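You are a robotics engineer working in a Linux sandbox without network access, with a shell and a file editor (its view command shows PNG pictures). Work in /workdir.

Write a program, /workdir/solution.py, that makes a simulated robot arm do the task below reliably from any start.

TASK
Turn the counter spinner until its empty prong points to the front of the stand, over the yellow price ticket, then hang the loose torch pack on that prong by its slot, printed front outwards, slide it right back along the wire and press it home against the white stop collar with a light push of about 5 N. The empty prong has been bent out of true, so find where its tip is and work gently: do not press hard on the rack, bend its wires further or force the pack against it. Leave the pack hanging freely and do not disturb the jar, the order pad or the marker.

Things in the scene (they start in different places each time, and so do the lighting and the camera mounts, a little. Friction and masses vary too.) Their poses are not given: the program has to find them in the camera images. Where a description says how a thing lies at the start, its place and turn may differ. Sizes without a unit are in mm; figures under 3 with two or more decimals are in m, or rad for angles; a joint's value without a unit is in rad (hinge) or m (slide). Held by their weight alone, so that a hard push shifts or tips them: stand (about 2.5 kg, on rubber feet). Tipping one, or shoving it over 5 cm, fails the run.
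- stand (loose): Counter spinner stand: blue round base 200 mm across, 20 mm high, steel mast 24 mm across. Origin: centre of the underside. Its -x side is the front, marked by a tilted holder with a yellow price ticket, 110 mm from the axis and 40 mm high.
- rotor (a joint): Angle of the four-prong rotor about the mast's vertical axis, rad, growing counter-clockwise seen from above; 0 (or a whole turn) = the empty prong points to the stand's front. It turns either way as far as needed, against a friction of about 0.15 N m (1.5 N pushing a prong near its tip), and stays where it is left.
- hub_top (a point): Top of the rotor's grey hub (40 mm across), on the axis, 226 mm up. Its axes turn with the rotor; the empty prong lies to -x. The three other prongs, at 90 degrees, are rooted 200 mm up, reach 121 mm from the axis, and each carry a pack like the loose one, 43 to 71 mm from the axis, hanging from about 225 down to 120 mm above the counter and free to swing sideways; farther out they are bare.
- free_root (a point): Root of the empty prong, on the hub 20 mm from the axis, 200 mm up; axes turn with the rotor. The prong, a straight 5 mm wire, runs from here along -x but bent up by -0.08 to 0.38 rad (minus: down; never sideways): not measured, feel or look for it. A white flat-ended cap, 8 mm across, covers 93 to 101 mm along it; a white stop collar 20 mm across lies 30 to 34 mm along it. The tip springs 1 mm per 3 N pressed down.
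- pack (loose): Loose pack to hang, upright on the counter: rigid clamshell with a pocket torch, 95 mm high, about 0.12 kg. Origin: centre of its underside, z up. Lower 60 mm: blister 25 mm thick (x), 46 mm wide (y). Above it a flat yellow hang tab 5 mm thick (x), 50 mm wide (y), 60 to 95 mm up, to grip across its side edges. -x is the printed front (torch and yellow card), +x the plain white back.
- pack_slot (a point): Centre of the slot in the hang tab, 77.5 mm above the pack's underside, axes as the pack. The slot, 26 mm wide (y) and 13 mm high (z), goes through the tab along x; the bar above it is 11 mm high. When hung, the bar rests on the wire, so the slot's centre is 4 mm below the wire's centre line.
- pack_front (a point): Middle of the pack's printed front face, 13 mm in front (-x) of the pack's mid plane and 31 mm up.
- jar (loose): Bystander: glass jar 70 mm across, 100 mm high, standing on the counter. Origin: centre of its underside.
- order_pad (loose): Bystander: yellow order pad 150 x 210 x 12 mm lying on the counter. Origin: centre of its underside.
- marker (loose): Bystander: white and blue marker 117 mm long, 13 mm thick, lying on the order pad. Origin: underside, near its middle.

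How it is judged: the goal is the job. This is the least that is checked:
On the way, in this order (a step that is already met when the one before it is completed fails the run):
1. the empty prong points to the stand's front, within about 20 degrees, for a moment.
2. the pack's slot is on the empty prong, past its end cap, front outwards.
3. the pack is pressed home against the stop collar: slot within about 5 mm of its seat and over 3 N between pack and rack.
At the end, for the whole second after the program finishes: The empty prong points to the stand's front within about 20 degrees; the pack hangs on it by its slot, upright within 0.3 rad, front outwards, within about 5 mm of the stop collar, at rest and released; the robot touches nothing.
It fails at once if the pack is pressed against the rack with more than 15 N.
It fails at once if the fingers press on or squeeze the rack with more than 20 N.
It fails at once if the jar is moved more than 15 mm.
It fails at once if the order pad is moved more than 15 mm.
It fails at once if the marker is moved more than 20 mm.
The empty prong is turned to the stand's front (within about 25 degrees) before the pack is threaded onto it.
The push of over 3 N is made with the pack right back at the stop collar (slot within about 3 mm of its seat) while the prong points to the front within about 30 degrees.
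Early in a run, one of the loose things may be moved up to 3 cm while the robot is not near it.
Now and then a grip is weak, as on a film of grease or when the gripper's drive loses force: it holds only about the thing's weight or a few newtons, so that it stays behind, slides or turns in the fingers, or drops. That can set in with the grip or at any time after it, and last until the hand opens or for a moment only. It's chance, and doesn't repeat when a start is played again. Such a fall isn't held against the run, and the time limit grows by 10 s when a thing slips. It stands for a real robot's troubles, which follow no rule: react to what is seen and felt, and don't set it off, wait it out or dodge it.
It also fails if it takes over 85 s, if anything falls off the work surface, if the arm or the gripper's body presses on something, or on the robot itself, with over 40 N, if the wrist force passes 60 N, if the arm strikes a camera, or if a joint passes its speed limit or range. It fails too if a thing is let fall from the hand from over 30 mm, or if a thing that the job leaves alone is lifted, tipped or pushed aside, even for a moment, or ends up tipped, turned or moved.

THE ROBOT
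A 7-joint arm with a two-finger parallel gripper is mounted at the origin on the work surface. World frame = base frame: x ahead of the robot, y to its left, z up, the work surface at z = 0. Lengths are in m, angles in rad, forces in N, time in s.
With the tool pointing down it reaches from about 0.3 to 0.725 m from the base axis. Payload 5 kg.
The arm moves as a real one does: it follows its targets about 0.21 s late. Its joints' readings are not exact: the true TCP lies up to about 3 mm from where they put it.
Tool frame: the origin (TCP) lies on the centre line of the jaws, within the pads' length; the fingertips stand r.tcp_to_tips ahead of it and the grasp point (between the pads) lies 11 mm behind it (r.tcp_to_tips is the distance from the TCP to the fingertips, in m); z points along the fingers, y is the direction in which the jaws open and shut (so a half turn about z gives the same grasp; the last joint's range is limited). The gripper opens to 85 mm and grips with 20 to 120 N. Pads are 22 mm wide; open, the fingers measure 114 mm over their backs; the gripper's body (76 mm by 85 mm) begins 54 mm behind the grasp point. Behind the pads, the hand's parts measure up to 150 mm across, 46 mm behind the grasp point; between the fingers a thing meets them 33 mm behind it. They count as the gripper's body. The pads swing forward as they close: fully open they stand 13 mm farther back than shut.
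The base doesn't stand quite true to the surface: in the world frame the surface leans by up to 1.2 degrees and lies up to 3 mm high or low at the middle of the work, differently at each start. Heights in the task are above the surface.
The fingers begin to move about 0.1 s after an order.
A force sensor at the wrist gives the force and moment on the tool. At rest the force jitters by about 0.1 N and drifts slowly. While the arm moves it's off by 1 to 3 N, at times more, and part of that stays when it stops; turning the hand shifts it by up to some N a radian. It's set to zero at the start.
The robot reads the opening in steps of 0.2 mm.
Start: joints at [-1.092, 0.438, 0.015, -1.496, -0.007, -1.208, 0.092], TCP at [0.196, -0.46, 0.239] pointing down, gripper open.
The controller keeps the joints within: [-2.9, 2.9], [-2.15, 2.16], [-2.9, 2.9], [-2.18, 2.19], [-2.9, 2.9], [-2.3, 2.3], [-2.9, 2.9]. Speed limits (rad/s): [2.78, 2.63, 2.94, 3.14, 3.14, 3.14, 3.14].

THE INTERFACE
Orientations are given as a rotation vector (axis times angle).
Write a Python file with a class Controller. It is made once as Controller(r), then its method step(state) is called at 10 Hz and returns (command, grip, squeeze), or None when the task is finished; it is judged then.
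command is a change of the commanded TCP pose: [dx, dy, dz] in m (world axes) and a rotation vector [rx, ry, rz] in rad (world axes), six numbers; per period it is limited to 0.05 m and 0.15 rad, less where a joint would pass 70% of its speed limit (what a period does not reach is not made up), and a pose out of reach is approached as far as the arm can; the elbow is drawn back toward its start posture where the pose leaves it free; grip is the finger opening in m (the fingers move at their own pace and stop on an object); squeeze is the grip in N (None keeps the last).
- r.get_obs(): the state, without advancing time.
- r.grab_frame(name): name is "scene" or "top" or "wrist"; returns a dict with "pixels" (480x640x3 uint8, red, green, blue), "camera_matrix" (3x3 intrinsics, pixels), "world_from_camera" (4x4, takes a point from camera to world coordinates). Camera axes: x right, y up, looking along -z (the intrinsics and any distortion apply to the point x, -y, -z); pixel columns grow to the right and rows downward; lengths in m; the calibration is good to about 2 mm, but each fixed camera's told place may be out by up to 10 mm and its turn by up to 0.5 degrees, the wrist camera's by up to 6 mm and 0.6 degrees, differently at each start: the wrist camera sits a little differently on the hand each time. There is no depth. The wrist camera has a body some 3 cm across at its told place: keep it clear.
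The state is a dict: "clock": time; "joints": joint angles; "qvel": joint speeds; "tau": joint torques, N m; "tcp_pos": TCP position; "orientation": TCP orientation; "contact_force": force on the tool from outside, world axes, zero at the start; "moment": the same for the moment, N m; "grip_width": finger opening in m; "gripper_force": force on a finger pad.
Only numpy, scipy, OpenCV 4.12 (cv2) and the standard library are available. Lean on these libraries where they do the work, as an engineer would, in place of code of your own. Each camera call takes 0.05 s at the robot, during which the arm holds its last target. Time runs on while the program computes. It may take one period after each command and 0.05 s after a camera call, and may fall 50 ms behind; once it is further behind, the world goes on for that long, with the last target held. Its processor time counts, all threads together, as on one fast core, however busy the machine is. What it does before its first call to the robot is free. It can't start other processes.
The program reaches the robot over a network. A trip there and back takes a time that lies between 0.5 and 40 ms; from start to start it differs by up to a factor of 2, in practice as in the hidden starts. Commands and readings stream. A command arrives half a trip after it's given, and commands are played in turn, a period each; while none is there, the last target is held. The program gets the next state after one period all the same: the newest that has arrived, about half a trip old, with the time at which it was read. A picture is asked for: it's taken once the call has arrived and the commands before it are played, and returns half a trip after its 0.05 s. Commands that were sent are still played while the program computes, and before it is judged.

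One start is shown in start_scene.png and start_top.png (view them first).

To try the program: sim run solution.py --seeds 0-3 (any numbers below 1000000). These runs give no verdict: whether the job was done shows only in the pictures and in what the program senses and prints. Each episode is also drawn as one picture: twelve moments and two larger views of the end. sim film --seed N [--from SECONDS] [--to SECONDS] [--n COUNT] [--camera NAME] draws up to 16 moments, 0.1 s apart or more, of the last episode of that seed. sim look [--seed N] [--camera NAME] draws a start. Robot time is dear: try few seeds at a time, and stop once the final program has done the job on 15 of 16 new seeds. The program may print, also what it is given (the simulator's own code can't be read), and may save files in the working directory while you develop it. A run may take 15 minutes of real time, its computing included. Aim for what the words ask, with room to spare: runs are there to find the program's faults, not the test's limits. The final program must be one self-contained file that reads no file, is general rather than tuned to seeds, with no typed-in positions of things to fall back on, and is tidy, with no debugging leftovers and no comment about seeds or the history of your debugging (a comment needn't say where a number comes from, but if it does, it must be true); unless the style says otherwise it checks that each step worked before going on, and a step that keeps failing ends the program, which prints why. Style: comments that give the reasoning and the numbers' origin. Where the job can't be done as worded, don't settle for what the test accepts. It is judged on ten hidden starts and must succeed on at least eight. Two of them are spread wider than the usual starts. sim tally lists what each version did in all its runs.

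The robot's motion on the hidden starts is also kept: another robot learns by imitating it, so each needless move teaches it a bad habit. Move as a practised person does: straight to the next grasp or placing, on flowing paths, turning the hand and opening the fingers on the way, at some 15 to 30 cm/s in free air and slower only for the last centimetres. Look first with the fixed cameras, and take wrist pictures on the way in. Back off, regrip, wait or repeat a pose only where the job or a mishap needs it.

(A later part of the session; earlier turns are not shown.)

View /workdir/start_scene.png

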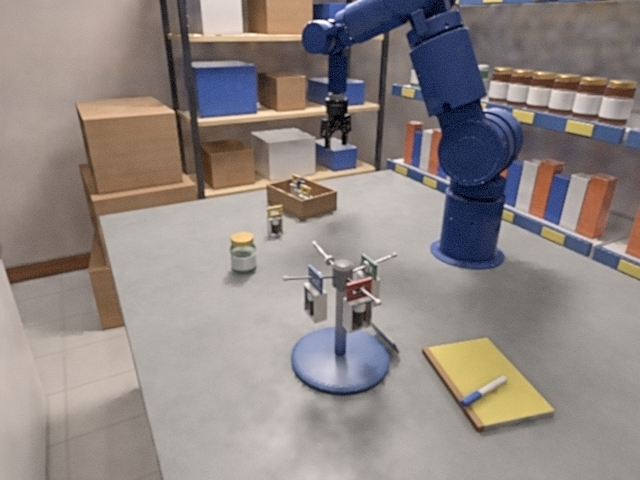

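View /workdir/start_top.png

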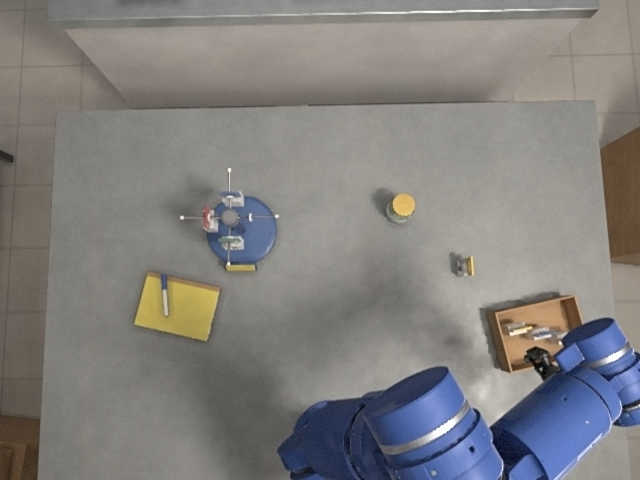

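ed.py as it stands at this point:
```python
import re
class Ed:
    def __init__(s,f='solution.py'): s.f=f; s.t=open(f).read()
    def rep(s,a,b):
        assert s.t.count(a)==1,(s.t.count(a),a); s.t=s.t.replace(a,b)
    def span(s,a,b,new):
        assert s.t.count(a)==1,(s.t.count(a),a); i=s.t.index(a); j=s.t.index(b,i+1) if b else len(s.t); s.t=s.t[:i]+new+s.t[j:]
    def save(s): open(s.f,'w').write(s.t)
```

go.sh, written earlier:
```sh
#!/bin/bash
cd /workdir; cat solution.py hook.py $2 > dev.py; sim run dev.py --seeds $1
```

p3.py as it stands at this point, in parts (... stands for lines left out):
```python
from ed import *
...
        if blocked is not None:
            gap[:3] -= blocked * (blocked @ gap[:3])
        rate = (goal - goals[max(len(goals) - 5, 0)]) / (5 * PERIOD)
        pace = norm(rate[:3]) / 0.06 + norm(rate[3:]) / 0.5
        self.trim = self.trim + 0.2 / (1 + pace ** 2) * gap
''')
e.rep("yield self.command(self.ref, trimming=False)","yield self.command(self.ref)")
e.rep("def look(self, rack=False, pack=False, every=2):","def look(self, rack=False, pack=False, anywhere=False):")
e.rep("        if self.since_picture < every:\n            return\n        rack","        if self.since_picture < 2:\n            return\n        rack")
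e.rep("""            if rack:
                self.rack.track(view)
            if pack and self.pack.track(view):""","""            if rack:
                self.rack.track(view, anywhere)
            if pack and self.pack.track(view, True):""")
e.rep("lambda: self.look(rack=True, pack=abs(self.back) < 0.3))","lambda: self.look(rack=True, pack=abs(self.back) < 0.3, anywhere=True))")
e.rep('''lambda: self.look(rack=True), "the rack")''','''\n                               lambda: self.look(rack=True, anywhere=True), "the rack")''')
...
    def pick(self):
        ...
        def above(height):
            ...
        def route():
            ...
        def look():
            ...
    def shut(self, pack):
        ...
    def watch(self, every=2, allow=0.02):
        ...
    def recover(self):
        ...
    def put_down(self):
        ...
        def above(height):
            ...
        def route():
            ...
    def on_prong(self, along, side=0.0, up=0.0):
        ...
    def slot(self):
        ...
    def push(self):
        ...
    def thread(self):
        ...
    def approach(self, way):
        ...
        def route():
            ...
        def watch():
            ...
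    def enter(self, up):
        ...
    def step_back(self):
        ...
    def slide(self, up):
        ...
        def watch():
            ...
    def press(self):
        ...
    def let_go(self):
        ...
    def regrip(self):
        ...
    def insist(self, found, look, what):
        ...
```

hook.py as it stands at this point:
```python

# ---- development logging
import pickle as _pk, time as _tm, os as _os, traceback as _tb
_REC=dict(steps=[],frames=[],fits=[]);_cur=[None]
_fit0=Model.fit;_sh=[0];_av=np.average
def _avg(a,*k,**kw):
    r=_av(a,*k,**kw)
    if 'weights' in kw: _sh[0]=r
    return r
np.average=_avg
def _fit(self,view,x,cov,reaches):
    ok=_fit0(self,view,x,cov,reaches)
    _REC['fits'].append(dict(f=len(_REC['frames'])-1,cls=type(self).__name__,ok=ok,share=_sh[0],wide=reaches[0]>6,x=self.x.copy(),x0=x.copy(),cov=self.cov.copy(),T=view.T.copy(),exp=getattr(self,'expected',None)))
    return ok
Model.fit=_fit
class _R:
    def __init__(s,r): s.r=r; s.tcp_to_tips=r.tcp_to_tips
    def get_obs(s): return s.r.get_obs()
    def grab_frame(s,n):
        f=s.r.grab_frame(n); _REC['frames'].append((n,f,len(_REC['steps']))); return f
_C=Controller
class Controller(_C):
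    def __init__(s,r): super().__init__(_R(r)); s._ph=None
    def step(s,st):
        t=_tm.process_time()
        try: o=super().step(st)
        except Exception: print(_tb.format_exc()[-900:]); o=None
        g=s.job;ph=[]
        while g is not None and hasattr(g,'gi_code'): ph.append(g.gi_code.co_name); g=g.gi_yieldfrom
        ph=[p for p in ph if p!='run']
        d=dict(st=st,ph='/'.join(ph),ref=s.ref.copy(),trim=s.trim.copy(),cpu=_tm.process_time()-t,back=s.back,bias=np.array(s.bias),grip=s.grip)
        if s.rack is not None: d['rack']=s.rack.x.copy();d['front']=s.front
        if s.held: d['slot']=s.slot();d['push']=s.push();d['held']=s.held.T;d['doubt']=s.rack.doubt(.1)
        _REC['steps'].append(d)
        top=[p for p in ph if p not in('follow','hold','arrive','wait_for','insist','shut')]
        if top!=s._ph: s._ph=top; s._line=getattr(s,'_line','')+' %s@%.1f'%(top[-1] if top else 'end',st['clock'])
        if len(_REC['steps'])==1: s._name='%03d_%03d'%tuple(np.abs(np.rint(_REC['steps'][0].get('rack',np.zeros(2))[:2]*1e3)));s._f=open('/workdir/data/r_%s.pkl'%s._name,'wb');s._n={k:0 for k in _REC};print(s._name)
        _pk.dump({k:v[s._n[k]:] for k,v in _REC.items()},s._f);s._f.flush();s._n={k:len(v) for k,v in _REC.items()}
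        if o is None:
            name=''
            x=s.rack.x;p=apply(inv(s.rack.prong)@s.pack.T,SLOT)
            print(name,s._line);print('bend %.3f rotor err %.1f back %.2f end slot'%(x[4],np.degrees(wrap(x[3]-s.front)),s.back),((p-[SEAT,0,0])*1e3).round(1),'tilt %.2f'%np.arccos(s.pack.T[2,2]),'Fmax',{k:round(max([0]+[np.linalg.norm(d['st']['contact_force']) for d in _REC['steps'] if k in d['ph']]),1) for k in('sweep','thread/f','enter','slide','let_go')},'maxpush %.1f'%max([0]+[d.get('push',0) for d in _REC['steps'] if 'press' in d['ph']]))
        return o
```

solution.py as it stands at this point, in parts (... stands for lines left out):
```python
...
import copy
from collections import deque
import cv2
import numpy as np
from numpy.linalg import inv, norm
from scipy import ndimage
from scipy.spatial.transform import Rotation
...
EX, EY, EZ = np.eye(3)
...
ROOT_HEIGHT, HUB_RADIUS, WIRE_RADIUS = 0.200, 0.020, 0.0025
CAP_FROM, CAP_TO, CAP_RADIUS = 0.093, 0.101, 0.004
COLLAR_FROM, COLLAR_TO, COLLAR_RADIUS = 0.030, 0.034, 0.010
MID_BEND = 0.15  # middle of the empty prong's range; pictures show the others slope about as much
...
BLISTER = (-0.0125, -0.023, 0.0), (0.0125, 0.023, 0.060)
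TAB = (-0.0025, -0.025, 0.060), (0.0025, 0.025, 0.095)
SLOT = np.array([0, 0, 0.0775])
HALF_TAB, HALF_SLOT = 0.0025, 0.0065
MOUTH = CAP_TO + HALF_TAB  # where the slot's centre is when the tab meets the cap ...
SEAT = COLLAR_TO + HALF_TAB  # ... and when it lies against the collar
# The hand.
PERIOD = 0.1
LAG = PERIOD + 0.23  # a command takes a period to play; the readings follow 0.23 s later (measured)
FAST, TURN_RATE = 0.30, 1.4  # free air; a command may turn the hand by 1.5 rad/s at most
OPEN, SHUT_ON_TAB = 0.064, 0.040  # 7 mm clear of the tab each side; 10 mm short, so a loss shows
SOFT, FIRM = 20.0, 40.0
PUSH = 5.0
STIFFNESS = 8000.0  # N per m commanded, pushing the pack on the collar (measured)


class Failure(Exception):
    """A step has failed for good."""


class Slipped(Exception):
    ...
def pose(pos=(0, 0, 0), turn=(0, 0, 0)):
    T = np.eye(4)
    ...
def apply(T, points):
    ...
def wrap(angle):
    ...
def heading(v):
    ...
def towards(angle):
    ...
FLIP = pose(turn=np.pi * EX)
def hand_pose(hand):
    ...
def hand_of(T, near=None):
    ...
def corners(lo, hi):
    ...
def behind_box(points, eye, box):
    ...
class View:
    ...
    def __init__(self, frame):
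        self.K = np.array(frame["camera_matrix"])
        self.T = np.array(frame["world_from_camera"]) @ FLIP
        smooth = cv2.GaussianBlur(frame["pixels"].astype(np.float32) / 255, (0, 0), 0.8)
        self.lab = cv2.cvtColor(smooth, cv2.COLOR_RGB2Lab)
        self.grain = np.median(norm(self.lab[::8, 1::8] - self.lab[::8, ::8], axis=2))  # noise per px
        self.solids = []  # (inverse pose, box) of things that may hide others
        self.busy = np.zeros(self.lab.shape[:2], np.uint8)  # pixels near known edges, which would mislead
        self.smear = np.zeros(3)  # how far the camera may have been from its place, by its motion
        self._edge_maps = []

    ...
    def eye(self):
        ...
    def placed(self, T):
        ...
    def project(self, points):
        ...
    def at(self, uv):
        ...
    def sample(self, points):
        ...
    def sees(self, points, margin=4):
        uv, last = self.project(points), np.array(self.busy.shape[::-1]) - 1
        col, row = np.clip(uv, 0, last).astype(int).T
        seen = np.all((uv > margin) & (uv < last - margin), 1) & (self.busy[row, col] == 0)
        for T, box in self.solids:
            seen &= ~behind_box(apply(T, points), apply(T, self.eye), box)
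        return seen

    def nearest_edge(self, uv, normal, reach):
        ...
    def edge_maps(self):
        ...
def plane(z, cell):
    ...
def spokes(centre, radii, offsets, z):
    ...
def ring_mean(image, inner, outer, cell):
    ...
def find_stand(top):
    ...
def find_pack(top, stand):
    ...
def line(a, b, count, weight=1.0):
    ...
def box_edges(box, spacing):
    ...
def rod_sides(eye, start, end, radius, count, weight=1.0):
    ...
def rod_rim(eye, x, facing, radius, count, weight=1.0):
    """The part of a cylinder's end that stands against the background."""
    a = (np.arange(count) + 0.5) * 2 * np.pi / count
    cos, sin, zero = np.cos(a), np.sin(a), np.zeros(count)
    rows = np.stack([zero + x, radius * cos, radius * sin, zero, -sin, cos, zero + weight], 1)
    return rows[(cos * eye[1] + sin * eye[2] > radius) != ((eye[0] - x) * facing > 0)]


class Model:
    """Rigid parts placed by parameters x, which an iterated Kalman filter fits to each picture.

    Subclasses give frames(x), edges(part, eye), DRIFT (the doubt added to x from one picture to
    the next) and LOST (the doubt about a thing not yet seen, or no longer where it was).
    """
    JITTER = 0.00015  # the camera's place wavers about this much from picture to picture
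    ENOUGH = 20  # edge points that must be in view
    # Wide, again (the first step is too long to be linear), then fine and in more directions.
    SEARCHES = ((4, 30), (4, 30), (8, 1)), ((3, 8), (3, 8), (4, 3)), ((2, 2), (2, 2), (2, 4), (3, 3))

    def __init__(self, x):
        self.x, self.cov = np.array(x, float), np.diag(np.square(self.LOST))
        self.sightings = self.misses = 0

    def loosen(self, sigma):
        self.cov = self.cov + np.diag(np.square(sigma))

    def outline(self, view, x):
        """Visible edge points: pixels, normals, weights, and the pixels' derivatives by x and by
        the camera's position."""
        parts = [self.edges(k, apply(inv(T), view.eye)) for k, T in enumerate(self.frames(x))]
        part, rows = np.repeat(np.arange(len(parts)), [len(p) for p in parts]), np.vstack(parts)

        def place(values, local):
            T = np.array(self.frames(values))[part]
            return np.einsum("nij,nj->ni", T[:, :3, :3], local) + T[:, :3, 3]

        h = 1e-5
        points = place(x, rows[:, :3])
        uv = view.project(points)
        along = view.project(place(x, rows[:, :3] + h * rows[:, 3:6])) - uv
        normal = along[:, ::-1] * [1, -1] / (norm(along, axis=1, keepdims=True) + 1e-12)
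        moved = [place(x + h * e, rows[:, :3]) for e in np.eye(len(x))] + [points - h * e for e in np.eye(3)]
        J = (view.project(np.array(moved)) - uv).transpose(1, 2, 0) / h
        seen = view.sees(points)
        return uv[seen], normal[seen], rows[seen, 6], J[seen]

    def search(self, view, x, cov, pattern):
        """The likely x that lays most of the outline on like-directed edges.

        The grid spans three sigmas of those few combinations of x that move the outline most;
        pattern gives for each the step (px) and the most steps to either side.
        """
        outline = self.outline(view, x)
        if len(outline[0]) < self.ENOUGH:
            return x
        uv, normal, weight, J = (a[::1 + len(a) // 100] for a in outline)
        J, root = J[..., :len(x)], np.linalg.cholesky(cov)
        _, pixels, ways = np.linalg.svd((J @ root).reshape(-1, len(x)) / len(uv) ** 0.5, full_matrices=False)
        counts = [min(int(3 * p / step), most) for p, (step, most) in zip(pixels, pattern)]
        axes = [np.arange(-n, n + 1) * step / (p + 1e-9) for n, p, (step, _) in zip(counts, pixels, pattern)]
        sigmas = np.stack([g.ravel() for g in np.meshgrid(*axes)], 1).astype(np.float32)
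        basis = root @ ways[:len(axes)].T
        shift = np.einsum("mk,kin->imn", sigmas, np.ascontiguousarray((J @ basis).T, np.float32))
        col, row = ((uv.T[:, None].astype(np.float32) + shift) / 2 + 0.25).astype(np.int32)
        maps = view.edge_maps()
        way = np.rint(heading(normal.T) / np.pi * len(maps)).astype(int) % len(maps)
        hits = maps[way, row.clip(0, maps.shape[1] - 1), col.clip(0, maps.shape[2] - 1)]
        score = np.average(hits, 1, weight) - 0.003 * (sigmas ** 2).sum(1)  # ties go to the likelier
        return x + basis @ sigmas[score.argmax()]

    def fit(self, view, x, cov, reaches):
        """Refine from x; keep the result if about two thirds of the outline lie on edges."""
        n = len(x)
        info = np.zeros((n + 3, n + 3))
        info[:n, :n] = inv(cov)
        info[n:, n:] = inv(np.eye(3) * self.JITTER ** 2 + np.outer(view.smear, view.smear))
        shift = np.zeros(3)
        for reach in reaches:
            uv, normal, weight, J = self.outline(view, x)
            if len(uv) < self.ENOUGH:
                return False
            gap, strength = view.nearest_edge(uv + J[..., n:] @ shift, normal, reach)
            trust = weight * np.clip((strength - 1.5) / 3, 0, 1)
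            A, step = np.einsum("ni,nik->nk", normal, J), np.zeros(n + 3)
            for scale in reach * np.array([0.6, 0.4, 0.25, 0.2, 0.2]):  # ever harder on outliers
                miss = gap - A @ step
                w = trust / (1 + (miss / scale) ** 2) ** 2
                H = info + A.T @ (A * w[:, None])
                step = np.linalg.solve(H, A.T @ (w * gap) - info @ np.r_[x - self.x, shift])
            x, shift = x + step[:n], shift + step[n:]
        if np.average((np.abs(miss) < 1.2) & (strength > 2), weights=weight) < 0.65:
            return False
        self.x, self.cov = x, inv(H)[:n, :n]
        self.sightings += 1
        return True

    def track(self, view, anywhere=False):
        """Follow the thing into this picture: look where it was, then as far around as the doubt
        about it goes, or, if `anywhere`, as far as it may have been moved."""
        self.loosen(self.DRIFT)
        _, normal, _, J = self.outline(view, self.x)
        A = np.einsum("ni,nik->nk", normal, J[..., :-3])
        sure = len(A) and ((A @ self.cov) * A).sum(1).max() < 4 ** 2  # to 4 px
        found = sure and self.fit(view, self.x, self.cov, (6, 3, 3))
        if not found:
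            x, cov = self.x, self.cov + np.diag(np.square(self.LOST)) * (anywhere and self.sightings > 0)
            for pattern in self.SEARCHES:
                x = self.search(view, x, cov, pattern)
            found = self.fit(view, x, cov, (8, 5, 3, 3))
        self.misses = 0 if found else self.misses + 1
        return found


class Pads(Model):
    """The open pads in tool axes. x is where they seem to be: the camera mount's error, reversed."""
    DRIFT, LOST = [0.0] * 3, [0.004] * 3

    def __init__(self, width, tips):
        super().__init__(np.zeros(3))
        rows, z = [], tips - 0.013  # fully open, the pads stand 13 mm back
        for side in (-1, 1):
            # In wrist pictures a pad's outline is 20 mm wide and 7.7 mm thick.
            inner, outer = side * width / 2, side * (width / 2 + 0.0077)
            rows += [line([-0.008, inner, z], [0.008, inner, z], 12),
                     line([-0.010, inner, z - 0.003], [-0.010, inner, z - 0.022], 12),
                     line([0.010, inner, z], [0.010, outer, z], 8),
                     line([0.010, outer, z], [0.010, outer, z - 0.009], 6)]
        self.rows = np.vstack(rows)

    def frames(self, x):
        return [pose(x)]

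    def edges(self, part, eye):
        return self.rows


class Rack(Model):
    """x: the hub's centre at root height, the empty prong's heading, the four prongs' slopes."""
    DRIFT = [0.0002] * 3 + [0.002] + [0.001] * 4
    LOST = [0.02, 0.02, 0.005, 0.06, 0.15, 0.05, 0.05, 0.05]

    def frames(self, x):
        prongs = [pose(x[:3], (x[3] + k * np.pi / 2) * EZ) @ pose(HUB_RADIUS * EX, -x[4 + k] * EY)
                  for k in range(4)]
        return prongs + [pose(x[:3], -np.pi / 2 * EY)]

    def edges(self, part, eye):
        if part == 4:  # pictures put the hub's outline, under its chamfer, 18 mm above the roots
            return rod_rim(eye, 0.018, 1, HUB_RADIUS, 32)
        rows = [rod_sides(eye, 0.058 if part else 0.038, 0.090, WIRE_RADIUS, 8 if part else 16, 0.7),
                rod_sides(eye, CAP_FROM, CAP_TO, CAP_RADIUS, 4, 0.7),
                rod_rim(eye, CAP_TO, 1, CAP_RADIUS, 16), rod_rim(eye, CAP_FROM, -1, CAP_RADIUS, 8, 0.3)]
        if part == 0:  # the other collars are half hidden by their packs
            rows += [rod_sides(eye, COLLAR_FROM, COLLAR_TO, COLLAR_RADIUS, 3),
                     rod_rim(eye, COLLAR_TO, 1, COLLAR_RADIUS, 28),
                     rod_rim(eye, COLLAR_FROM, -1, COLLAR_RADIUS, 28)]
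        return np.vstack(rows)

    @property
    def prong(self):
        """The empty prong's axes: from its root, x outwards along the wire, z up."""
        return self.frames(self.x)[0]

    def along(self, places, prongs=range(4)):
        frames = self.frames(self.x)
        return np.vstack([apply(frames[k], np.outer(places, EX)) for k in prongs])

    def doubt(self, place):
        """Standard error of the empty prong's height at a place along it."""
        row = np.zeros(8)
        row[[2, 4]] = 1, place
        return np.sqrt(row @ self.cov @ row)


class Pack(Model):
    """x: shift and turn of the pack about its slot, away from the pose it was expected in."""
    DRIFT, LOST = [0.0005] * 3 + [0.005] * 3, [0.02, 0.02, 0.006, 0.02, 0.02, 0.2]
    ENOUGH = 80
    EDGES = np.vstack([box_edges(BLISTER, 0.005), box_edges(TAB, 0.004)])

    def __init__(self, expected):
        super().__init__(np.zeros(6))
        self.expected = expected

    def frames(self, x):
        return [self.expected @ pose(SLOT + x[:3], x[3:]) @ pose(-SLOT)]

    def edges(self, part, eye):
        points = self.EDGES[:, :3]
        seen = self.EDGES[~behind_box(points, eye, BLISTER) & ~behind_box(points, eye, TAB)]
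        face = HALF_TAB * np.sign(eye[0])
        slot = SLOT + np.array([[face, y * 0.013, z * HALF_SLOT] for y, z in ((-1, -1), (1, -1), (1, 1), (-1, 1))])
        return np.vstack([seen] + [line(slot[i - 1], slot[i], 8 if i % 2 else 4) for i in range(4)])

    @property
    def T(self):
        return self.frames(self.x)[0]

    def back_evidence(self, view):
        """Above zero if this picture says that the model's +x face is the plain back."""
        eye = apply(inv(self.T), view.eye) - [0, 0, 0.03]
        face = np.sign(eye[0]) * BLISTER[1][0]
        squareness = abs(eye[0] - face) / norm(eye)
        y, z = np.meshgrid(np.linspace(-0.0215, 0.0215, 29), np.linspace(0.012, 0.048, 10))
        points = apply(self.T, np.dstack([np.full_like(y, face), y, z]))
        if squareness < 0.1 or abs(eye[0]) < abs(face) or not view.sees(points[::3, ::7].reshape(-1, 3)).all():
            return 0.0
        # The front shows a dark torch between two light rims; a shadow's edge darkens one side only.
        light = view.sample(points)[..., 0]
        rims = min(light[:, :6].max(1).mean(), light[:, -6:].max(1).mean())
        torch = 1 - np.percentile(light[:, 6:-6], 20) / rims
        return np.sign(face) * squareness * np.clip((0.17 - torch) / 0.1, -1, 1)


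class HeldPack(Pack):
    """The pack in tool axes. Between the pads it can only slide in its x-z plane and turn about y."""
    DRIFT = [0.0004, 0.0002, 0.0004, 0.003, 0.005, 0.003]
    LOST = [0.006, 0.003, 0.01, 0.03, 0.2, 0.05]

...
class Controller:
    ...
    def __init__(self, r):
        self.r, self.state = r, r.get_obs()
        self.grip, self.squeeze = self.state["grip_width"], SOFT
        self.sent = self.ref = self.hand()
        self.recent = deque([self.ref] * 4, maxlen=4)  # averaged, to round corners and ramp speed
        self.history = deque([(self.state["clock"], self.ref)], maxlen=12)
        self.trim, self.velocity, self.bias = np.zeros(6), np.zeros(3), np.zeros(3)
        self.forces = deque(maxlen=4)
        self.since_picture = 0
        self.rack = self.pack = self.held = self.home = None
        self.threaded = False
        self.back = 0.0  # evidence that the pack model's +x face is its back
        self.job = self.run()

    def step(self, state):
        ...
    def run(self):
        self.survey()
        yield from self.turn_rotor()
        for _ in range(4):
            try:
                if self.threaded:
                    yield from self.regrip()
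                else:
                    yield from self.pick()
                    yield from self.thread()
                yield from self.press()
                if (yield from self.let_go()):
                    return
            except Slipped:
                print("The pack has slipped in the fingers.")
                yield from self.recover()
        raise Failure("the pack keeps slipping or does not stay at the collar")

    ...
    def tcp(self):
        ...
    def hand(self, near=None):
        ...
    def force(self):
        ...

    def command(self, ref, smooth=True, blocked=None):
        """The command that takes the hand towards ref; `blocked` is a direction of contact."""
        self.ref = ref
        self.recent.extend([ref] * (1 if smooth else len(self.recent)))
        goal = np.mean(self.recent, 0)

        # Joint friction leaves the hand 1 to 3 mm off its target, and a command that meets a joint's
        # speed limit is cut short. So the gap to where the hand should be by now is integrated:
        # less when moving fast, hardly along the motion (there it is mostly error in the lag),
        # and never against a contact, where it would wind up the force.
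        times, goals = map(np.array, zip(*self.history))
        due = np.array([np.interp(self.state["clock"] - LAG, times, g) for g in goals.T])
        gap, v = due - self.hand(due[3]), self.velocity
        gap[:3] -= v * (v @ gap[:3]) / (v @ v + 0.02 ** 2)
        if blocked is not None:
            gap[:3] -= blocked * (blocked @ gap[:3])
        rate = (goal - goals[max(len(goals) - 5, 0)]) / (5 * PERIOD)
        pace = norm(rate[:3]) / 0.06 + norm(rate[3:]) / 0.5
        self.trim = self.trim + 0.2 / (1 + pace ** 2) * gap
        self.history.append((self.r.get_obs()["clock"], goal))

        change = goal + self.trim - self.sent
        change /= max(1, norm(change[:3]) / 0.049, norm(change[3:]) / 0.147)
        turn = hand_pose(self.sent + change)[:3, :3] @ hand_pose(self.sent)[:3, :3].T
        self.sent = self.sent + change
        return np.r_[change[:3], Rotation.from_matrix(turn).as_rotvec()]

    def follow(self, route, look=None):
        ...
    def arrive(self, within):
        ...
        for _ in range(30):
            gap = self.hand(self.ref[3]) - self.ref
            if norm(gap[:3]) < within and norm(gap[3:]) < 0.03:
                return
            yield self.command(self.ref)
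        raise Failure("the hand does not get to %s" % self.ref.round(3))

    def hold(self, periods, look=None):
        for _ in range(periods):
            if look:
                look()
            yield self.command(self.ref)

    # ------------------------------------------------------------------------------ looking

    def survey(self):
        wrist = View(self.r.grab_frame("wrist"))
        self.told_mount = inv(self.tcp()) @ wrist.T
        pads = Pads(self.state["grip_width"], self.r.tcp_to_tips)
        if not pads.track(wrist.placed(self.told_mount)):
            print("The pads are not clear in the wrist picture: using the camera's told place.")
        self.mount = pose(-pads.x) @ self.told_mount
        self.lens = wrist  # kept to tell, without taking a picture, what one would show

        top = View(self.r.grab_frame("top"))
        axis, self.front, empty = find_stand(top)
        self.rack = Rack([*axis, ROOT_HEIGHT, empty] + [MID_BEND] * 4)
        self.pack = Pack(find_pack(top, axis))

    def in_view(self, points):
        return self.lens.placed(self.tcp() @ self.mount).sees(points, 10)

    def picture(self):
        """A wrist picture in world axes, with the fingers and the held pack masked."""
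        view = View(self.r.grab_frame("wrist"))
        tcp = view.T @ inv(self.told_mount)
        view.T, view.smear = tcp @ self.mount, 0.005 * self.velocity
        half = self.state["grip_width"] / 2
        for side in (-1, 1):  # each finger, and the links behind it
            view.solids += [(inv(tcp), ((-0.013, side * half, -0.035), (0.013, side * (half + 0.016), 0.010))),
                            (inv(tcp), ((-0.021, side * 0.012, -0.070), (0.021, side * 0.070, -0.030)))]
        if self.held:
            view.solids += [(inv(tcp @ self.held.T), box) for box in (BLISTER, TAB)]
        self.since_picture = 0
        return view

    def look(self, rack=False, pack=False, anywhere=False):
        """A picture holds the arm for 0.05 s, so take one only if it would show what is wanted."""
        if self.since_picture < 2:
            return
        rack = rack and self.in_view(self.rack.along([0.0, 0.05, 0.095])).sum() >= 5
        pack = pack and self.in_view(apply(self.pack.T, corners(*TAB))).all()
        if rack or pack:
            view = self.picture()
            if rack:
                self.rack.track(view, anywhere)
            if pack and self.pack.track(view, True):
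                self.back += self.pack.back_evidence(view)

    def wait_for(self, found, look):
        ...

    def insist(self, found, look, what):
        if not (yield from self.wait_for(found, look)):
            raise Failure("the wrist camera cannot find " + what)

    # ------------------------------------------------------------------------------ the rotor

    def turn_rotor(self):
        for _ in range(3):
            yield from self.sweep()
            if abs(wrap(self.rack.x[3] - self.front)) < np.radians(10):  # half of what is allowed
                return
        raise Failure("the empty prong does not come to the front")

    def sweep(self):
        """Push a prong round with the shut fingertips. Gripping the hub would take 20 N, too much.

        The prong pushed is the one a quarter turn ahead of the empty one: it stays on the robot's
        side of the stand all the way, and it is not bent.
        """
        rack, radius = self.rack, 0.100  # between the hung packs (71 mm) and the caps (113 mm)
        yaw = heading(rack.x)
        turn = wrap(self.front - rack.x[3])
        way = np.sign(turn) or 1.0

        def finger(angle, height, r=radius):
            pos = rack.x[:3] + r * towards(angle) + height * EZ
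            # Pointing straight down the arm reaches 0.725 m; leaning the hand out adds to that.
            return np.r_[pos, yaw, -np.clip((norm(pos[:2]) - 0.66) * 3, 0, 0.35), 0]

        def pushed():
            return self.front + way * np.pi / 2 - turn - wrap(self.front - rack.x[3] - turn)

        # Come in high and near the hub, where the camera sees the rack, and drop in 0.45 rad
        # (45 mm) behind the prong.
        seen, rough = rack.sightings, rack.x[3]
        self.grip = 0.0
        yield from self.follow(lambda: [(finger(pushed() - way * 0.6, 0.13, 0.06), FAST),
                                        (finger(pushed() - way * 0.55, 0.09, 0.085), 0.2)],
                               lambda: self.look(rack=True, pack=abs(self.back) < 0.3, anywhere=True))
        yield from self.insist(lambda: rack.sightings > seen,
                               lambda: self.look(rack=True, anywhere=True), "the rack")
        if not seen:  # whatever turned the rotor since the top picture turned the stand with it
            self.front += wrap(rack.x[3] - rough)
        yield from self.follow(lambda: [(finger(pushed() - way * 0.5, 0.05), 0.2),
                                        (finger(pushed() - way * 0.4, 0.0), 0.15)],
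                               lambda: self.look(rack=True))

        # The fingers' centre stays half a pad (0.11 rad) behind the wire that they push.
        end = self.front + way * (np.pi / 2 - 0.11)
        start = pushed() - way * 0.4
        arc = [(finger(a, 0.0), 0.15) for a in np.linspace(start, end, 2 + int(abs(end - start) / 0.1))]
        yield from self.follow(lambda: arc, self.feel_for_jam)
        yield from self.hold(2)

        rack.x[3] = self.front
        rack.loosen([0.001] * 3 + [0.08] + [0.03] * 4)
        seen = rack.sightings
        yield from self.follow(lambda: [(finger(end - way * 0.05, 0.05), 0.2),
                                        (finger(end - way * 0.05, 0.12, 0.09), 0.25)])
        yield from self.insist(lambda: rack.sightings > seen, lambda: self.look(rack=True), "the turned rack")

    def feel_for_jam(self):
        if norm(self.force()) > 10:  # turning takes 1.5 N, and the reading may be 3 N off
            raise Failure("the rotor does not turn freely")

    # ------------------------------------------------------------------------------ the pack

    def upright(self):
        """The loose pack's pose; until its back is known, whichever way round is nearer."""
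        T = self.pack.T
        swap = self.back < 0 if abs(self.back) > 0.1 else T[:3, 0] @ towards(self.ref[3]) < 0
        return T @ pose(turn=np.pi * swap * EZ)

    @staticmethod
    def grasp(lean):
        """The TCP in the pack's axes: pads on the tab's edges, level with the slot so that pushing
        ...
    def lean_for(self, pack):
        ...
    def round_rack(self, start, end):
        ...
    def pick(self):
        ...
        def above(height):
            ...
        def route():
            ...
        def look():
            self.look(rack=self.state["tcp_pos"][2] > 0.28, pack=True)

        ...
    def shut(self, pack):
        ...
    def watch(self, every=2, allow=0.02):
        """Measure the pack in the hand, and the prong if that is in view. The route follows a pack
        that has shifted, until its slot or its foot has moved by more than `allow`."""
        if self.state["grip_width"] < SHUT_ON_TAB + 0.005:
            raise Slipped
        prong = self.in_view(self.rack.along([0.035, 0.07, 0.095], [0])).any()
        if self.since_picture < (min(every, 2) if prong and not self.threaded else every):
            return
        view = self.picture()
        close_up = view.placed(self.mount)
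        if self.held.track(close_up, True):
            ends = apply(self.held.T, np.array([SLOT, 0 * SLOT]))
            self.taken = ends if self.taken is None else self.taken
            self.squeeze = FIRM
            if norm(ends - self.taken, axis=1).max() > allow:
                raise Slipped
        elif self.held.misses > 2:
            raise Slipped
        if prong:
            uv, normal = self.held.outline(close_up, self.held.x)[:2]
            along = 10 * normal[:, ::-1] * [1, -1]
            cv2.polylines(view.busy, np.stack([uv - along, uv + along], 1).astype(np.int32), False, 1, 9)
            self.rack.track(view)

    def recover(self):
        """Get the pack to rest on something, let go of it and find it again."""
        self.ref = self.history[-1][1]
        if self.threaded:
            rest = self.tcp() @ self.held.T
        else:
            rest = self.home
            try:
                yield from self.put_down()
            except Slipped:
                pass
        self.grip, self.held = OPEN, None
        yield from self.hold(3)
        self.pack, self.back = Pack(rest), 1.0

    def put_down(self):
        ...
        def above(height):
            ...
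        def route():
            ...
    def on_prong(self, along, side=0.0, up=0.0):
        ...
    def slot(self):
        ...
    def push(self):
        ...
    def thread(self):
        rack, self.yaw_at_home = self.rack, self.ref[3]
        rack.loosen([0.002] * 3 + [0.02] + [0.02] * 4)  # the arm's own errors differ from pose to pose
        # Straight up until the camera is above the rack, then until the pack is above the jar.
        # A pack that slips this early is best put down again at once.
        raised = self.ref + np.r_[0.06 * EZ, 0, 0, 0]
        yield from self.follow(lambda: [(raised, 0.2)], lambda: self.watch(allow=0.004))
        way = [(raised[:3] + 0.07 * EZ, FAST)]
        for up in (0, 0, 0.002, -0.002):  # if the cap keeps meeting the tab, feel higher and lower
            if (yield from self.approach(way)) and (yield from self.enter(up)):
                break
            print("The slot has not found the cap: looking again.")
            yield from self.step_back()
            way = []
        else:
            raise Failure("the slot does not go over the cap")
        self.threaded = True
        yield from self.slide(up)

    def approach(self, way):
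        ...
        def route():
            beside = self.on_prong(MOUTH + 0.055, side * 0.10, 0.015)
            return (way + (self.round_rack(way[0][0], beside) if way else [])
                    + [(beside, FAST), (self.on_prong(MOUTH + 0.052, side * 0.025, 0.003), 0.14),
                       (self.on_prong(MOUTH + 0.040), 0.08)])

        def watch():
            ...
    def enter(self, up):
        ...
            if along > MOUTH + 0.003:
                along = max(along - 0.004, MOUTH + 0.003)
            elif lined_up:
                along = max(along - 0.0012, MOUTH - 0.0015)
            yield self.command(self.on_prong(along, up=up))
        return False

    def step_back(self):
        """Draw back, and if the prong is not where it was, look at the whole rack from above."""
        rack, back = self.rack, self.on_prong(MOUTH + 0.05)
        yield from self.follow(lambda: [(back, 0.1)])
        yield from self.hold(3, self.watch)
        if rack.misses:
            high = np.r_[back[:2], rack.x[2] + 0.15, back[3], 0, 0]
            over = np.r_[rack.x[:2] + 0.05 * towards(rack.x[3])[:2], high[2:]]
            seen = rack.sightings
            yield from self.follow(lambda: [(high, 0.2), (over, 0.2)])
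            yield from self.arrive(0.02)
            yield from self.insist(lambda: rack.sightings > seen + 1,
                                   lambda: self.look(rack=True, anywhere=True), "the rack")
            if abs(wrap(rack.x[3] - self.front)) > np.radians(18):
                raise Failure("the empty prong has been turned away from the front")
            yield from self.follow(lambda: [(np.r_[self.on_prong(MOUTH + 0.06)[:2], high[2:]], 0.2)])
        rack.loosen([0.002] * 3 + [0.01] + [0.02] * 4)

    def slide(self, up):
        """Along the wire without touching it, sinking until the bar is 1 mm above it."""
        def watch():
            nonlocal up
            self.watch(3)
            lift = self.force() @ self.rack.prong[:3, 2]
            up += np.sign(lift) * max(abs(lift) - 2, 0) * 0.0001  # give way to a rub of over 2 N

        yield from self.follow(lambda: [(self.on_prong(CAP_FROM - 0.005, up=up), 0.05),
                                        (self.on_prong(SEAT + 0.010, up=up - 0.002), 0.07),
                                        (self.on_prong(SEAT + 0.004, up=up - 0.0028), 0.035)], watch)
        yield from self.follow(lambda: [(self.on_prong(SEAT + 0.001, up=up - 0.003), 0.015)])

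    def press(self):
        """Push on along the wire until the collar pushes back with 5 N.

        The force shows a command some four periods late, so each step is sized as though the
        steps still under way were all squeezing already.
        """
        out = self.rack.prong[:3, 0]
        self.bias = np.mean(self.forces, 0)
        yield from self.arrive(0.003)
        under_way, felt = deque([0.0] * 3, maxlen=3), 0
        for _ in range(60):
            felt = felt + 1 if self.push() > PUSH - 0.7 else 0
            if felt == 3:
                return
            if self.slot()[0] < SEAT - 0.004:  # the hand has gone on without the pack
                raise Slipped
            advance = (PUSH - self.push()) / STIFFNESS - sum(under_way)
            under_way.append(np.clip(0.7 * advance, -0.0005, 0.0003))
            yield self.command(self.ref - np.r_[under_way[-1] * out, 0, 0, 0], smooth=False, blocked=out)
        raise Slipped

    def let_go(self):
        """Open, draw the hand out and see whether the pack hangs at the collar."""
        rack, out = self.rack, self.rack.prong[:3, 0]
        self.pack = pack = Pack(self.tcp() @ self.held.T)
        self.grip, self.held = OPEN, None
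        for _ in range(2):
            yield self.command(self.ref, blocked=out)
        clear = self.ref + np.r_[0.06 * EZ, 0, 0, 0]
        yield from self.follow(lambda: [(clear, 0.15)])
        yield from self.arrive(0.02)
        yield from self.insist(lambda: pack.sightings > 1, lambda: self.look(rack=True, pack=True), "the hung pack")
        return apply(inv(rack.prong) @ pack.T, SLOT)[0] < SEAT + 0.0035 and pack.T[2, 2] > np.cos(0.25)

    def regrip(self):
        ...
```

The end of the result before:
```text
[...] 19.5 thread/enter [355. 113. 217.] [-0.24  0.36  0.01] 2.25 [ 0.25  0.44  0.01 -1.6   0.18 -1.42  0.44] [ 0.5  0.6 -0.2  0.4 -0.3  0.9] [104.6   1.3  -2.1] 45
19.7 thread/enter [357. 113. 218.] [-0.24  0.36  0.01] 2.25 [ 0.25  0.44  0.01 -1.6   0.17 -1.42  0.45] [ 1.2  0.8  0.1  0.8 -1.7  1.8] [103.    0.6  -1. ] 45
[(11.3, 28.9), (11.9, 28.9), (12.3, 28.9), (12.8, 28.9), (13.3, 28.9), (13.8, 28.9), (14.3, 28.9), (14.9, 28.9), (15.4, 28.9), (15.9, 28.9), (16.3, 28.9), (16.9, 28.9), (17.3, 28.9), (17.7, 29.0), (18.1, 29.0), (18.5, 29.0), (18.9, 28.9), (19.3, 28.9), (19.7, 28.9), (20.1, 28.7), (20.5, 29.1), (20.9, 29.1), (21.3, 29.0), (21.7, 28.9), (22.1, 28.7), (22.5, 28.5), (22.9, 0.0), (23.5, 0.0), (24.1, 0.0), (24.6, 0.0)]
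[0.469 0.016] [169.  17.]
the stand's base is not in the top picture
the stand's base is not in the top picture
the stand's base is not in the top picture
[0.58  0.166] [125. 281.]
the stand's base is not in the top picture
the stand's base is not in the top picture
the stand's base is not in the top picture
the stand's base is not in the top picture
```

```bash
cd /workdir; export OPENBLAS_NUM_THREADS=1; cat > p4.py <<'E'
from ed import *
e=Ed()
# ---- tracking tiers
e.rep('''DRIFT (the doubt added to x from one picture to
    the next) and LOST (the doubt about a thing not yet seen, or no longer where it was).''','''and three doubts (sigmas) about x: at FIRST,
    added by DRIFT from one picture to the next, and added if the thing has been MOVED.''')
e.rep("np.diag(np.square(self.LOST))\n        self.sightings","np.diag(np.square(self.FIRST))\n        self.sightings")
e.span('    def track(self','class Pads','''    def track(self, view, moved=False):
        """Follow the thing into this picture: look where it was, then as far around as the doubt
        about it goes, then, if it may have been moved, as far as that goes."""
        self.loosen(self.DRIFT)
        _, normal, _, J = self.outline(view, self.x)
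        A = np.einsum("ni,nik->nk", normal, J[..., :-3])
        sure = len(A) and ((A @ self.cov) * A).sum(1).max() < 4 ** 2  # to 4 px
        found = sure and self.fit(view, self.x, self.cov, (6, 3, 3))
        tries = [] if sure and moved else [(self.cov, self.ENOUGH)]
        if moved and self.sightings:  # a far jump has to be borne out by more of the outline
            tries.append((self.cov + np.diag(np.square(self.MOVED)), 2 * self.ENOUGH))
        for cov, enough in tries:
            if not found:
                x = self.x
                for pattern in self.SEARCHES:
                    x = self.search(view, x, cov, pattern)
                found = len(self.outline(view, x)[0]) >= enough and self.fit(view, x, cov, (8, 5, 3, 3))
        self.misses = 0 if found else self.misses + 1
        return found


''')
e.rep("DRIFT, LOST = [0.0] * 3, [0.004] * 3","FIRST, DRIFT = [0.004] * 3, [0.0] * 3")
e.rep("    LOST = [0.02, 0.02, 0.005, 0.06, 0.15, 0.05, 0.05, 0.05]\n","    FIRST = [0.02, 0.02, 0.005, 0.06, 0.15, 0.05, 0.05, 0.05]\n    MOVED = [0.015, 0.015, 0.001, 0.05] + [0.02] * 4\n")
e.rep("DRIFT, LOST = [0.0005] * 3 + [0.005] * 3, [0.02, 0.02, 0.006, 0.02, 0.02, 0.2]\n    ENOUGH = 80","DRIFT = [0.0005] * 3 + [0.005] * 3\n    FIRST = MOVED = [0.02, 0.02, 0.006, 0.02, 0.02, 0.2]\n    ENOUGH = 40")
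e.rep("    LOST = [0.006, 0.003, 0.01, 0.03, 0.2, 0.05]\n",'''    FIRST = [0.003, 0.002, 0.003, 0.02, 0.05, 0.03]
    MOVED = [0.005, 0.002, 0.01, 0.03, 0.2, 0.05]


class HungPack(Pack):
    """The pack on the wire, where it may swing."""
    DRIFT = [0.0005] * 3 + [0.03, 0.03, 0.01]
    FIRST = MOVED = [0.005, 0.002, 0.002, 0.06, 0.1, 0.04]
''')
e.rep('''    def doubt(self, place):''','''    @property
    def solids(self):
        """The hub and the collar, which hide parts of a pack near its seat."""
        r, c = HUB_RADIUS, COLLAR_RADIUS
        return [(self.frames(self.x)[4], ((-0.015, -r, -r), (0.026, r, r))),
                (self.prong, ((COLLAR_FROM, -c, -c), (COLLAR_TO, c, c)))]

    def doubt(self, place):''')
e.rep("# (inverse pose, box) of","# (pose, box) of")
e.rep("behind_box(apply(T, points), apply(T, self.eye), box)","behind_box(apply(inv(T), points), apply(inv(T), self.eye), box)")
e.rep("[(inv(tcp), ((-0.013","[(tcp, ((-0.013");e.rep("(inv(tcp), ((-0.021","(tcp, ((-0.021");e.rep("(inv(tcp @ self.held.T), box)","(tcp @ self.held.T, box)")
e.rep("def look(self, rack=False, pack=False, anywhere=False):","def look(self, rack=False, pack=False, every=2):")
e.rep("if self.since_picture < 2:\n","if self.since_picture < every:\n")
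e.rep('''                self.rack.track(view, anywhere)
''','''                self.rack.track(view, not self.threaded)
            view.solids += self.rack.solids
''')
# ---- trim
e.rep('self.history = deque([(self.state["clock"], self.ref)], maxlen=12)','self.history = deque([(self.state["clock"], self.ref, np.zeros(6))], maxlen=12)')
e.span("        # Joint friction leaves","        change = goal",'''        # Joint friction leaves the hand 1 to 3 mm off its target, and a command that meets a joint's
        # speed limit is cut short. So the gap to where the hand should be by now is integrated into
        # a trim, less the trim still under way. It counts less when moving fast, hardly along the
        # motion (there it is mostly error in the lag), and never against a contact.
        times, goals, trims = map(np.array, zip(*self.history))
        due, played = (np.array([np.interp(self.state["clock"] - LAG, times, v) for v in past.T])
                       for past in (goals, trims))
        gap, v = due - self.hand(due[3]) - (self.trim - played), self.velocity
        gap[:3] -= v * (v @ gap[:3]) / (v @ v + 0.02 ** 2)
        if blocked is not None:
            gap[:3] -= blocked * (blocked @ gap[:3])
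        rate = (goal - goals[max(len(goals) - 5, 0)]) / (5 * PERIOD)
        pace = norm(rate[:3]) / 0.06 + norm(rate[3:]) / 0.5
        self.trim = self.trim + 0.4 / (1 + pace ** 2) * gap
        self.history.append((self.r.get_obs()["clock"], goal, self.trim))

''')
e.rep("self.sent = self.ref = self.hand()","self.start = self.sent = self.ref = self.hand()")
# ---- survey
e.span("    def survey(self):","    def in_view",'''    def calibrate(self):
        """Correct the wrist camera's told place by where the open pads appear."""
        wrist = View(self.r.grab_frame("wrist"))
        self.told_mount = inv(self.tcp()) @ wrist.T
        pads = Pads(self.state["grip_width"], self.r.tcp_to_tips)
        if not pads.track(wrist.placed(self.told_mount)):
            print("The pads are not clear in the wrist picture: using the camera's told place.")
        self.mount = pose(-pads.x) @ self.told_mount
        self.lens = wrist  # kept to tell, without taking a picture, what one would show

    def survey(self):
        top = View(self.r.grab_frame("top"))
        axis, self.front, empty = find_stand(top)
        self.rack = Rack([*axis, ROOT_HEIGHT, empty] + [MID_BEND] * 4)
        if not self.held:
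            self.pack, self.back = Pack(find_pack(top, axis)), 0.0

    def survey_again(self):
        """After a mishap: go back over the rack to the start, where the arm hides nothing."""
        high = np.r_[self.ref[:2], 0.33 if self.held else 0.29]
        yield from self.follow(lambda: [(np.r_[high, self.ref[3:]], 0.2), (np.r_[self.start[:2], high[2], self.start[3:]], FAST)])
        yield from self.arrive(0.03)
        self.survey()

''')
e.rep("        self.survey()\n        yield from self.turn_rotor()","        self.calibrate()\n        self.survey()\n        yield from self.turn_rotor()")
e.span("    def turn_rotor","    # ------",'''    def turn_rotor(self):
        for _ in range(3):
            if (yield from self.sweep()) and self.off_front() < np.radians(10):  # half the allowance
                return
            print("The empty prong is not at the front yet: looking again.")
            if self.rack.misses:
                yield from self.survey_again()
        raise Failure("the empty prong does not come to the front")

    def off_front(self):
        return abs(wrap(self.rack.x[3] - self.front))

    def sweep(self):
        """Push a prong round with the shut fingertips (gripping the hub would take 20 N, too much)
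        and say whether the rack was seen afterwards.

        The prong pushed is the one a quarter turn ahead of the empty one: it stays on the robot's
        side of the stand all the way, and it is not bent.
        """
        rack, rough, yaw = self.rack, self.rack.x[3], heading(self.rack.x)
        turn = wrap(self.front - rough)
        way = np.sign(turn) or 1.0

        def finger(ahead, height, radius=0.100):
            """`ahead` of the pushed prong's first place; 100 mm is between the packs and the caps."""
            pos = rack.x[:3] + radius * towards(rack.x[3] + way * (np.pi / 2 + ahead)) + height * EZ
            # Pointing straight down the arm reaches 0.725 m; leaning the hand out adds to that.
            return np.r_[pos, yaw, -np.clip((norm(pos[:2]) - 0.66) * 3, 0, 0.35), 0]

        def look():
            self.look(rack=True, pack=abs(self.back) < 0.3)

        # Come in high and near the hub, where the camera sees the rack, and go down midway between
        # two prongs: that place stays clear even if the stand is nudged 3 cm at the last moment.
        seen, mid, low = rack.sightings, -np.pi / 4, 0.004
        self.grip = 0.0
        yield from self.follow(lambda: [(finger(mid, 0.13, 0.06), FAST), (finger(mid, 0.09, 0.09), 0.2)], look)
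        if not (yield from self.wait_for(lambda: rack.sightings > seen and not rack.misses, look)):
            rack.misses += 1
            return False
        yield from self.follow(lambda: [(finger(mid, 0.04, 0.11), 0.2), (finger(mid + 0.1, low, 0.108), 0.15),
                                        (finger(-0.4, low), 0.15)], look)
        self.front += wrap(rack.x[3] - rough)  # what turned the rotor since the top picture turned the stand

        # The fingers' centre stays half a pad (0.11 rad) behind the wire that they push.
        end, jammed = abs(turn) - 0.11, False
        arc = [(finger(a, low), 0.15) for a in np.linspace(-0.4, end, 2 + int((end + 0.4) / 0.1))]
        for command in self.follow(lambda: arc):
            yield command
            if norm(self.force()) > 8:  # turning takes 1.5 N, and the reading may be 3 N off
                jammed = True
                break
        if jammed:
            self.halt()
            rack.misses += 1
            return False
        yield from self.hold(2)

        out = [(finger(end - 0.05, 0.05), 0.2), (finger(end - 0.05, 0.12, 0.09), 0.25)]
        rack.x[3], seen = self.front, rack.sightings
        rack.loosen([0.001] * 3 + [0.06] + [0.03] * 4)
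        yield from self.follow(lambda: out)
        return (yield from self.wait_for(lambda: rack.sightings > seen, look))

''')
e.rep('''    def hold(self, periods''','''    def halt(self):
        """Drop the rest of the route: the next one starts from where the hand is."""
        self.ref = self.hand(self.ref[3])
        self.recent.extend([self.ref] * len(self.recent))

    def hold(self, periods''')
e.rep("        self.ref = self.history[-1][1]\n        if self.threaded:\n            rest = self.tcp() @ self.held.T\n        else:\n            rest = self.home\n","""        if self.threaded:
            self.pack = self.hung()
        else:
            self.halt()
            self.pack, self.back = Pack(self.home), 1.0
""")
e.rep("        yield from self.hold(3)\n        self.pack, self.back = Pack(rest), 1.0\n","        yield from self.hold(3)\n")
e.rep('''self.look(rack=self.state["tcp_pos"][2] > 0.28, pack=True)''','''z = self.state["tcp_pos"][2]
            turning = abs(self.back) > 0.3 and pack.sightings > seen and self.ref[2] > 0.17
            self.look(rack=z > 0.28 and self.rack.doubt(CAP_TO) > 0.002, pack=True, every=5 if turning else 2)''')
e.rep('''        if self.held.track(close_up, True):''','''        close_up.solids = [(self.mount @ inv(view.T) @ T, box) for T, box in self.rack.solids]
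        if self.held.track(close_up, True):''')
e.rep("            self.rack.track(view)\n","            self.rack.track(view, self.slot()[0] > MOUTH + 0.02)\n")
e.span("    def step_back","    def slide",'''    def step_back(self):
        back = self.on_prong(MOUTH + 0.055)
        yield from self.follow(lambda: [(back, 0.1)])
        yield from self.hold(4, self.watch)
        if self.rack.misses:
            yield from self.survey_again()
            if self.off_front() > np.radians(18):
                raise Failure("the empty prong has been turned away from the front")
        self.rack.loosen([0.002] * 3 + [0.01] + [0.02] * 4)

''')
e.rep("rack, self.yaw_at_home = self.rack, self.ref[3]\n        rack.loosen(","self.yaw_at_home = self.ref[3]\n        self.rack.loosen(")
e.rep("side * 0.10, 0.015)","side * 0.10, 0.010)");e.rep("side * 0.025, 0.003), 0.14","side * 0.025), 0.14")
e.rep("self.on_prong(SEAT + 0.001, up","self.on_prong(SEAT + 0.0012, up")
e.rep("STIFFNESS = 8000.0","STIFFNESS = 9000.0")
e.span("        under_way, felt = deque","    def let_go",'''        under_way, felt = deque([0.0002] * 3, maxlen=3), 0
        for _ in range(50):
            felt = felt + 1 if self.push() > PUSH - 1 else 0
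            if felt >= (3 if abs(self.slot()[1]) < 0.0015 else 10):  # off centre, give the trim time
                return
            if self.slot()[0] < SEAT - 0.003 and not felt:  # the hand has gone on without the pack
                break
            advance = (PUSH - self.push()) / STIFFNESS - sum(under_way)
            under_way.append(np.clip(0.8 * advance, -0.0005, 0.0003))
            yield self.command(self.ref - np.r_[under_way[-1] * out, 0, 0, 0], smooth=False, blocked=out)
        raise Slipped

    def hung(self):
        """The pack as it will hang once it is let go: upright, its bar on the wire."""
        slot = apply(self.rack.prong, np.array([max(self.slot()[0], SEAT), 0, WIRE_RADIUS - HALF_SLOT]))
        return HungPack(pose(slot, (self.rack.x[3] + np.pi) * EZ) @ pose(-SLOT))

''')
e.rep("self.pack = pack = Pack(self.tcp() @ self.held.T)","self.pack = pack = self.hung()")
e.rep("pack.sightings > 1, lambda: self.look(rack=True, pack=True)","pack.sightings, lambda: self.look(pack=True)")
e.save()
h=Ed('hook.py');h.rep("k:round(max","k:round(float(max");h.rep("d['ph']]),1)","d['ph']])),1)");h.rep("'maxpush %.1f'%","'gf %.0f'%np.median([0]+[d['st']['gripper_force'] for d in _REC['steps'] if 'held' in d]),'mouth',[(d['slot'][1:]*1e3).round(1).tolist() for d in _REC['steps'] if 'slot' in d and 0.1<d['slot'][0]<.1045 and abs(d['slot'][1])<.02][::2],'seat',[(d['slot']*1e3).round(1).tolist() for d in _REC['steps'] if 'press' in d['ph'] and d.get('push',0)>3][-1:],'maxpush %.1f'%");h.save()
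E
python3 p4.py; rm data/r_*; ./go.sh 1,2,7,11 linger.py
```

```text
seed 1: ran (25.23 s, 0.43 s of it while the program computed)
  peaks (forces smoothed over 0.04 s; joint_speed as a share of its limit): {'wrist_N': 7.23, 'joint_speed': 0.33}
  printed:
    670_181
    22.30:[-0.5 -0.5 -3.8][98. 20.] 22.47:[-1.2 -0.5 -3.7][-23.  -7.] 22.63:[-0.7 -0.5 -3.8][73. 13.] 22.80:[-0.7 -0.5 -3.8][62. 14.] 22.97:[-1.2 -0.5 -3.8][-15.  -4.] 23.12:[-0.6 -0.5 -3.8][92. 17.] 23.28:[-0.9 -0.5 -3.8][39. 11.] 23.44:[-1.1 -0.5 -3.8][-3. -2.] 23.60:[-0.6 -0.5 -3.8][92. 16.] 23.76:[-0.9 -0.5 -3.8][29.  9.]
    The pack hangs against the collar.
      sweep@0.0 pick@7.2 thread@11.4 approach@12.0 enter@16.5 slide@17.6 press@19.4 let_go@21.2 _let_go@22.3 end@23.9
    bend 0.132 rotor err -1.2 back 1.01 end slot [-0.9 -0.5 -3.8] tilt 0.03 Fmax {'sweep': 3.9, 'thread/f': 2.3, 'enter': 2.2, 'slide': 2.3, 'let_go': 4.6} gf 45 mouth [[0.9, 0.2], [-0.2, -0.2], [-0.5, 0.1]] seat [[36.4, -0.1, -2.9]] maxpush 7.7
seed 2: ran (23.72 s, 0.19 s of it while the program computed)
  peaks (forces smoothed over 0.04 s; joint_speed as a share of its limit): {'wrist_N': 6.07, 'joint_speed': 0.39}
  printed:
    475_016
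    20.77:[-1.4 -0.3 -3.8][ 59. -24.] 20.93:[-1.5 -0.3 -3.8][ 60. -22.] 21.10:[-1.5 -0.3 -3.9][ 60. -24.] 21.26:[-1.5 -0.3 -3.9][ 57. -23.] 21.43:[-1.5 -0.3 -4. ][ 60. -24.] 21.59:[-1.5 -0.4 -3.9][ 63. -23.] 21.75:[-1.6 -0.4 -3.8][ 65. -21.] 21.92:[-1.6 -0.4 -3.8][ 62. -21.] 22.08:[-1.6 -0.4 -3.8][ 62. -21.] 22.24:[-1.6 -0.4 -3.8][ 62. -21.]
    The pack hangs against the collar.
      sweep@0.0 pick@7.0 thread@10.8 approach@11.2 enter@15.0 slide@16.1 press@17.6 let_go@19.7 _let_go@20.8 end@22.4
    bend 0.260 rotor err -0.9 back 1.97 end slot [-1.6 -0.4 -3.8] tilt 0.07 Fmax {'sweep': 3.9, 'thread/f': 2.1, 'enter': 1.5, 'slide': 1.7, 'let_go': 6.4} gf 45 mouth [[0.9, 0.3], [0.6, 0.2]] seat [[37.6, -0.3, -3.3]] maxpush 5.8
seed 7: ran (23.49 s, 0.2 s of it while the program computed)
  peaks (forces smoothed over 0.04 s; joint_speed as a share of its limit): {'wrist_N': 9.05, 'joint_speed': 0.4}
  printed:
    580_154
    20.51:[-1.7 -0.6 -2.3][117. -34.] 20.68:[-1.7 -0.6 -2.2][118. -35.] 20.84:[-1.7 -0.6 -2.2][117. -35.] 21.01:[-1.7 -0.6 -2.2][117. -35.] 21.18:[-1.7 -0.6 -2.2][117. -35.] 21.34:[-1.7 -0.6 -2.2][117. -35.] 21.51:[-1.7 -0.6 -2.2][118. -35.] 21.68:[-1.7 -0.6 -2.2][118. -34.] 21.84:[-1.7 -0.6 -2.3][118. -34.] 22.01:[-1.7 -0.6 -2.3][118. -34.]
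    The pack hangs against the collar.
      sweep@0.0 pick@6.5 thread@10.4 approach@10.8 enter@14.4 slide@15.6 press@17.2 let_go@19.4 _let_go@20.5 end@22.2
    bend 0.325 rotor err 1.9 back -1.31 end slot [-1.7 -0.6 -2.3] tilt 0.12 Fmax {'sweep': 3.6, 'thread/f': 5.3, 'enter': 1.4, 'slide': 1.5, 'let_go': 9.2} gf 45 mouth [[0.5, 0.0], [0.3, 0.1], [0.1, 0.0], [0.0, 0.6]] seat [[36.3, 0.0, -3.5]] maxpush 5.8
seed 11: ran (24.95 s, 0.37 s of it while the program computed)
  peaks (forces smoothed over 0.04 s; joint_speed as a share of its limit): {'wrist_N': 10.84, 'joint_speed': 0.64}
  printed:
    457_100
    21.98:[-1.3 -0.1 -3.3][119.  -5.] 22.14:[-1.5 -0.1 -3.5][118.  -6.] 22.31:[-1.5 -0.1 -3.6][117.  -4.] 22.47:[-1.5 -0.1 -3.6][118.  -6.] 22.63:[-1.5 -0.1 -3.6][118.  -5.] 22.80:[-1.5 -0.1 -3.6][118.  -5.] 22.97:[-1.5 -0.1 -3.6][118.  -5.] 23.13:[-1.5 -0.1 -3.6][117.  -5.] 23.30:[-1.5 -0.1 -3.6][118.  -6.] 23.47:[-1.5 -0.1 -3.5][118.  -6.]
    The pack hangs against the collar.
      sweep@0.0 pick@6.5 thread@10.4 approach@11.0 enter@15.2 slide@16.4 press@18.0 let_go@20.9 _let_go@22.0 end@23.6
    bend 0.339 rotor err -0.5 back 1.33 end slot [-1.5 -0.1 -3.5] tilt 0.12 Fmax {'sweep': 4.2, 'thread/f': 1.8, 'enter': 1.6, 'slide': 1.6, 'let_go': 10.0} gf 27 mouth [[0.2, 0.2], [0.2, -0.0], [0.0, -0.2], [0.1, 0.1]] seat [[36.0, -0.5, -1.7]] maxpush 6.9
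seed 1 drawn, picture: /workdir/pics/film_27_1.png
seed 2 drawn, picture: /workdir/pics/film_27_2.png
seed 7 drawn, picture: /workdir/pics/film_27_7.png
seed 11 drawn, picture: /workdir/pics/film_27_11.png
4 run
```

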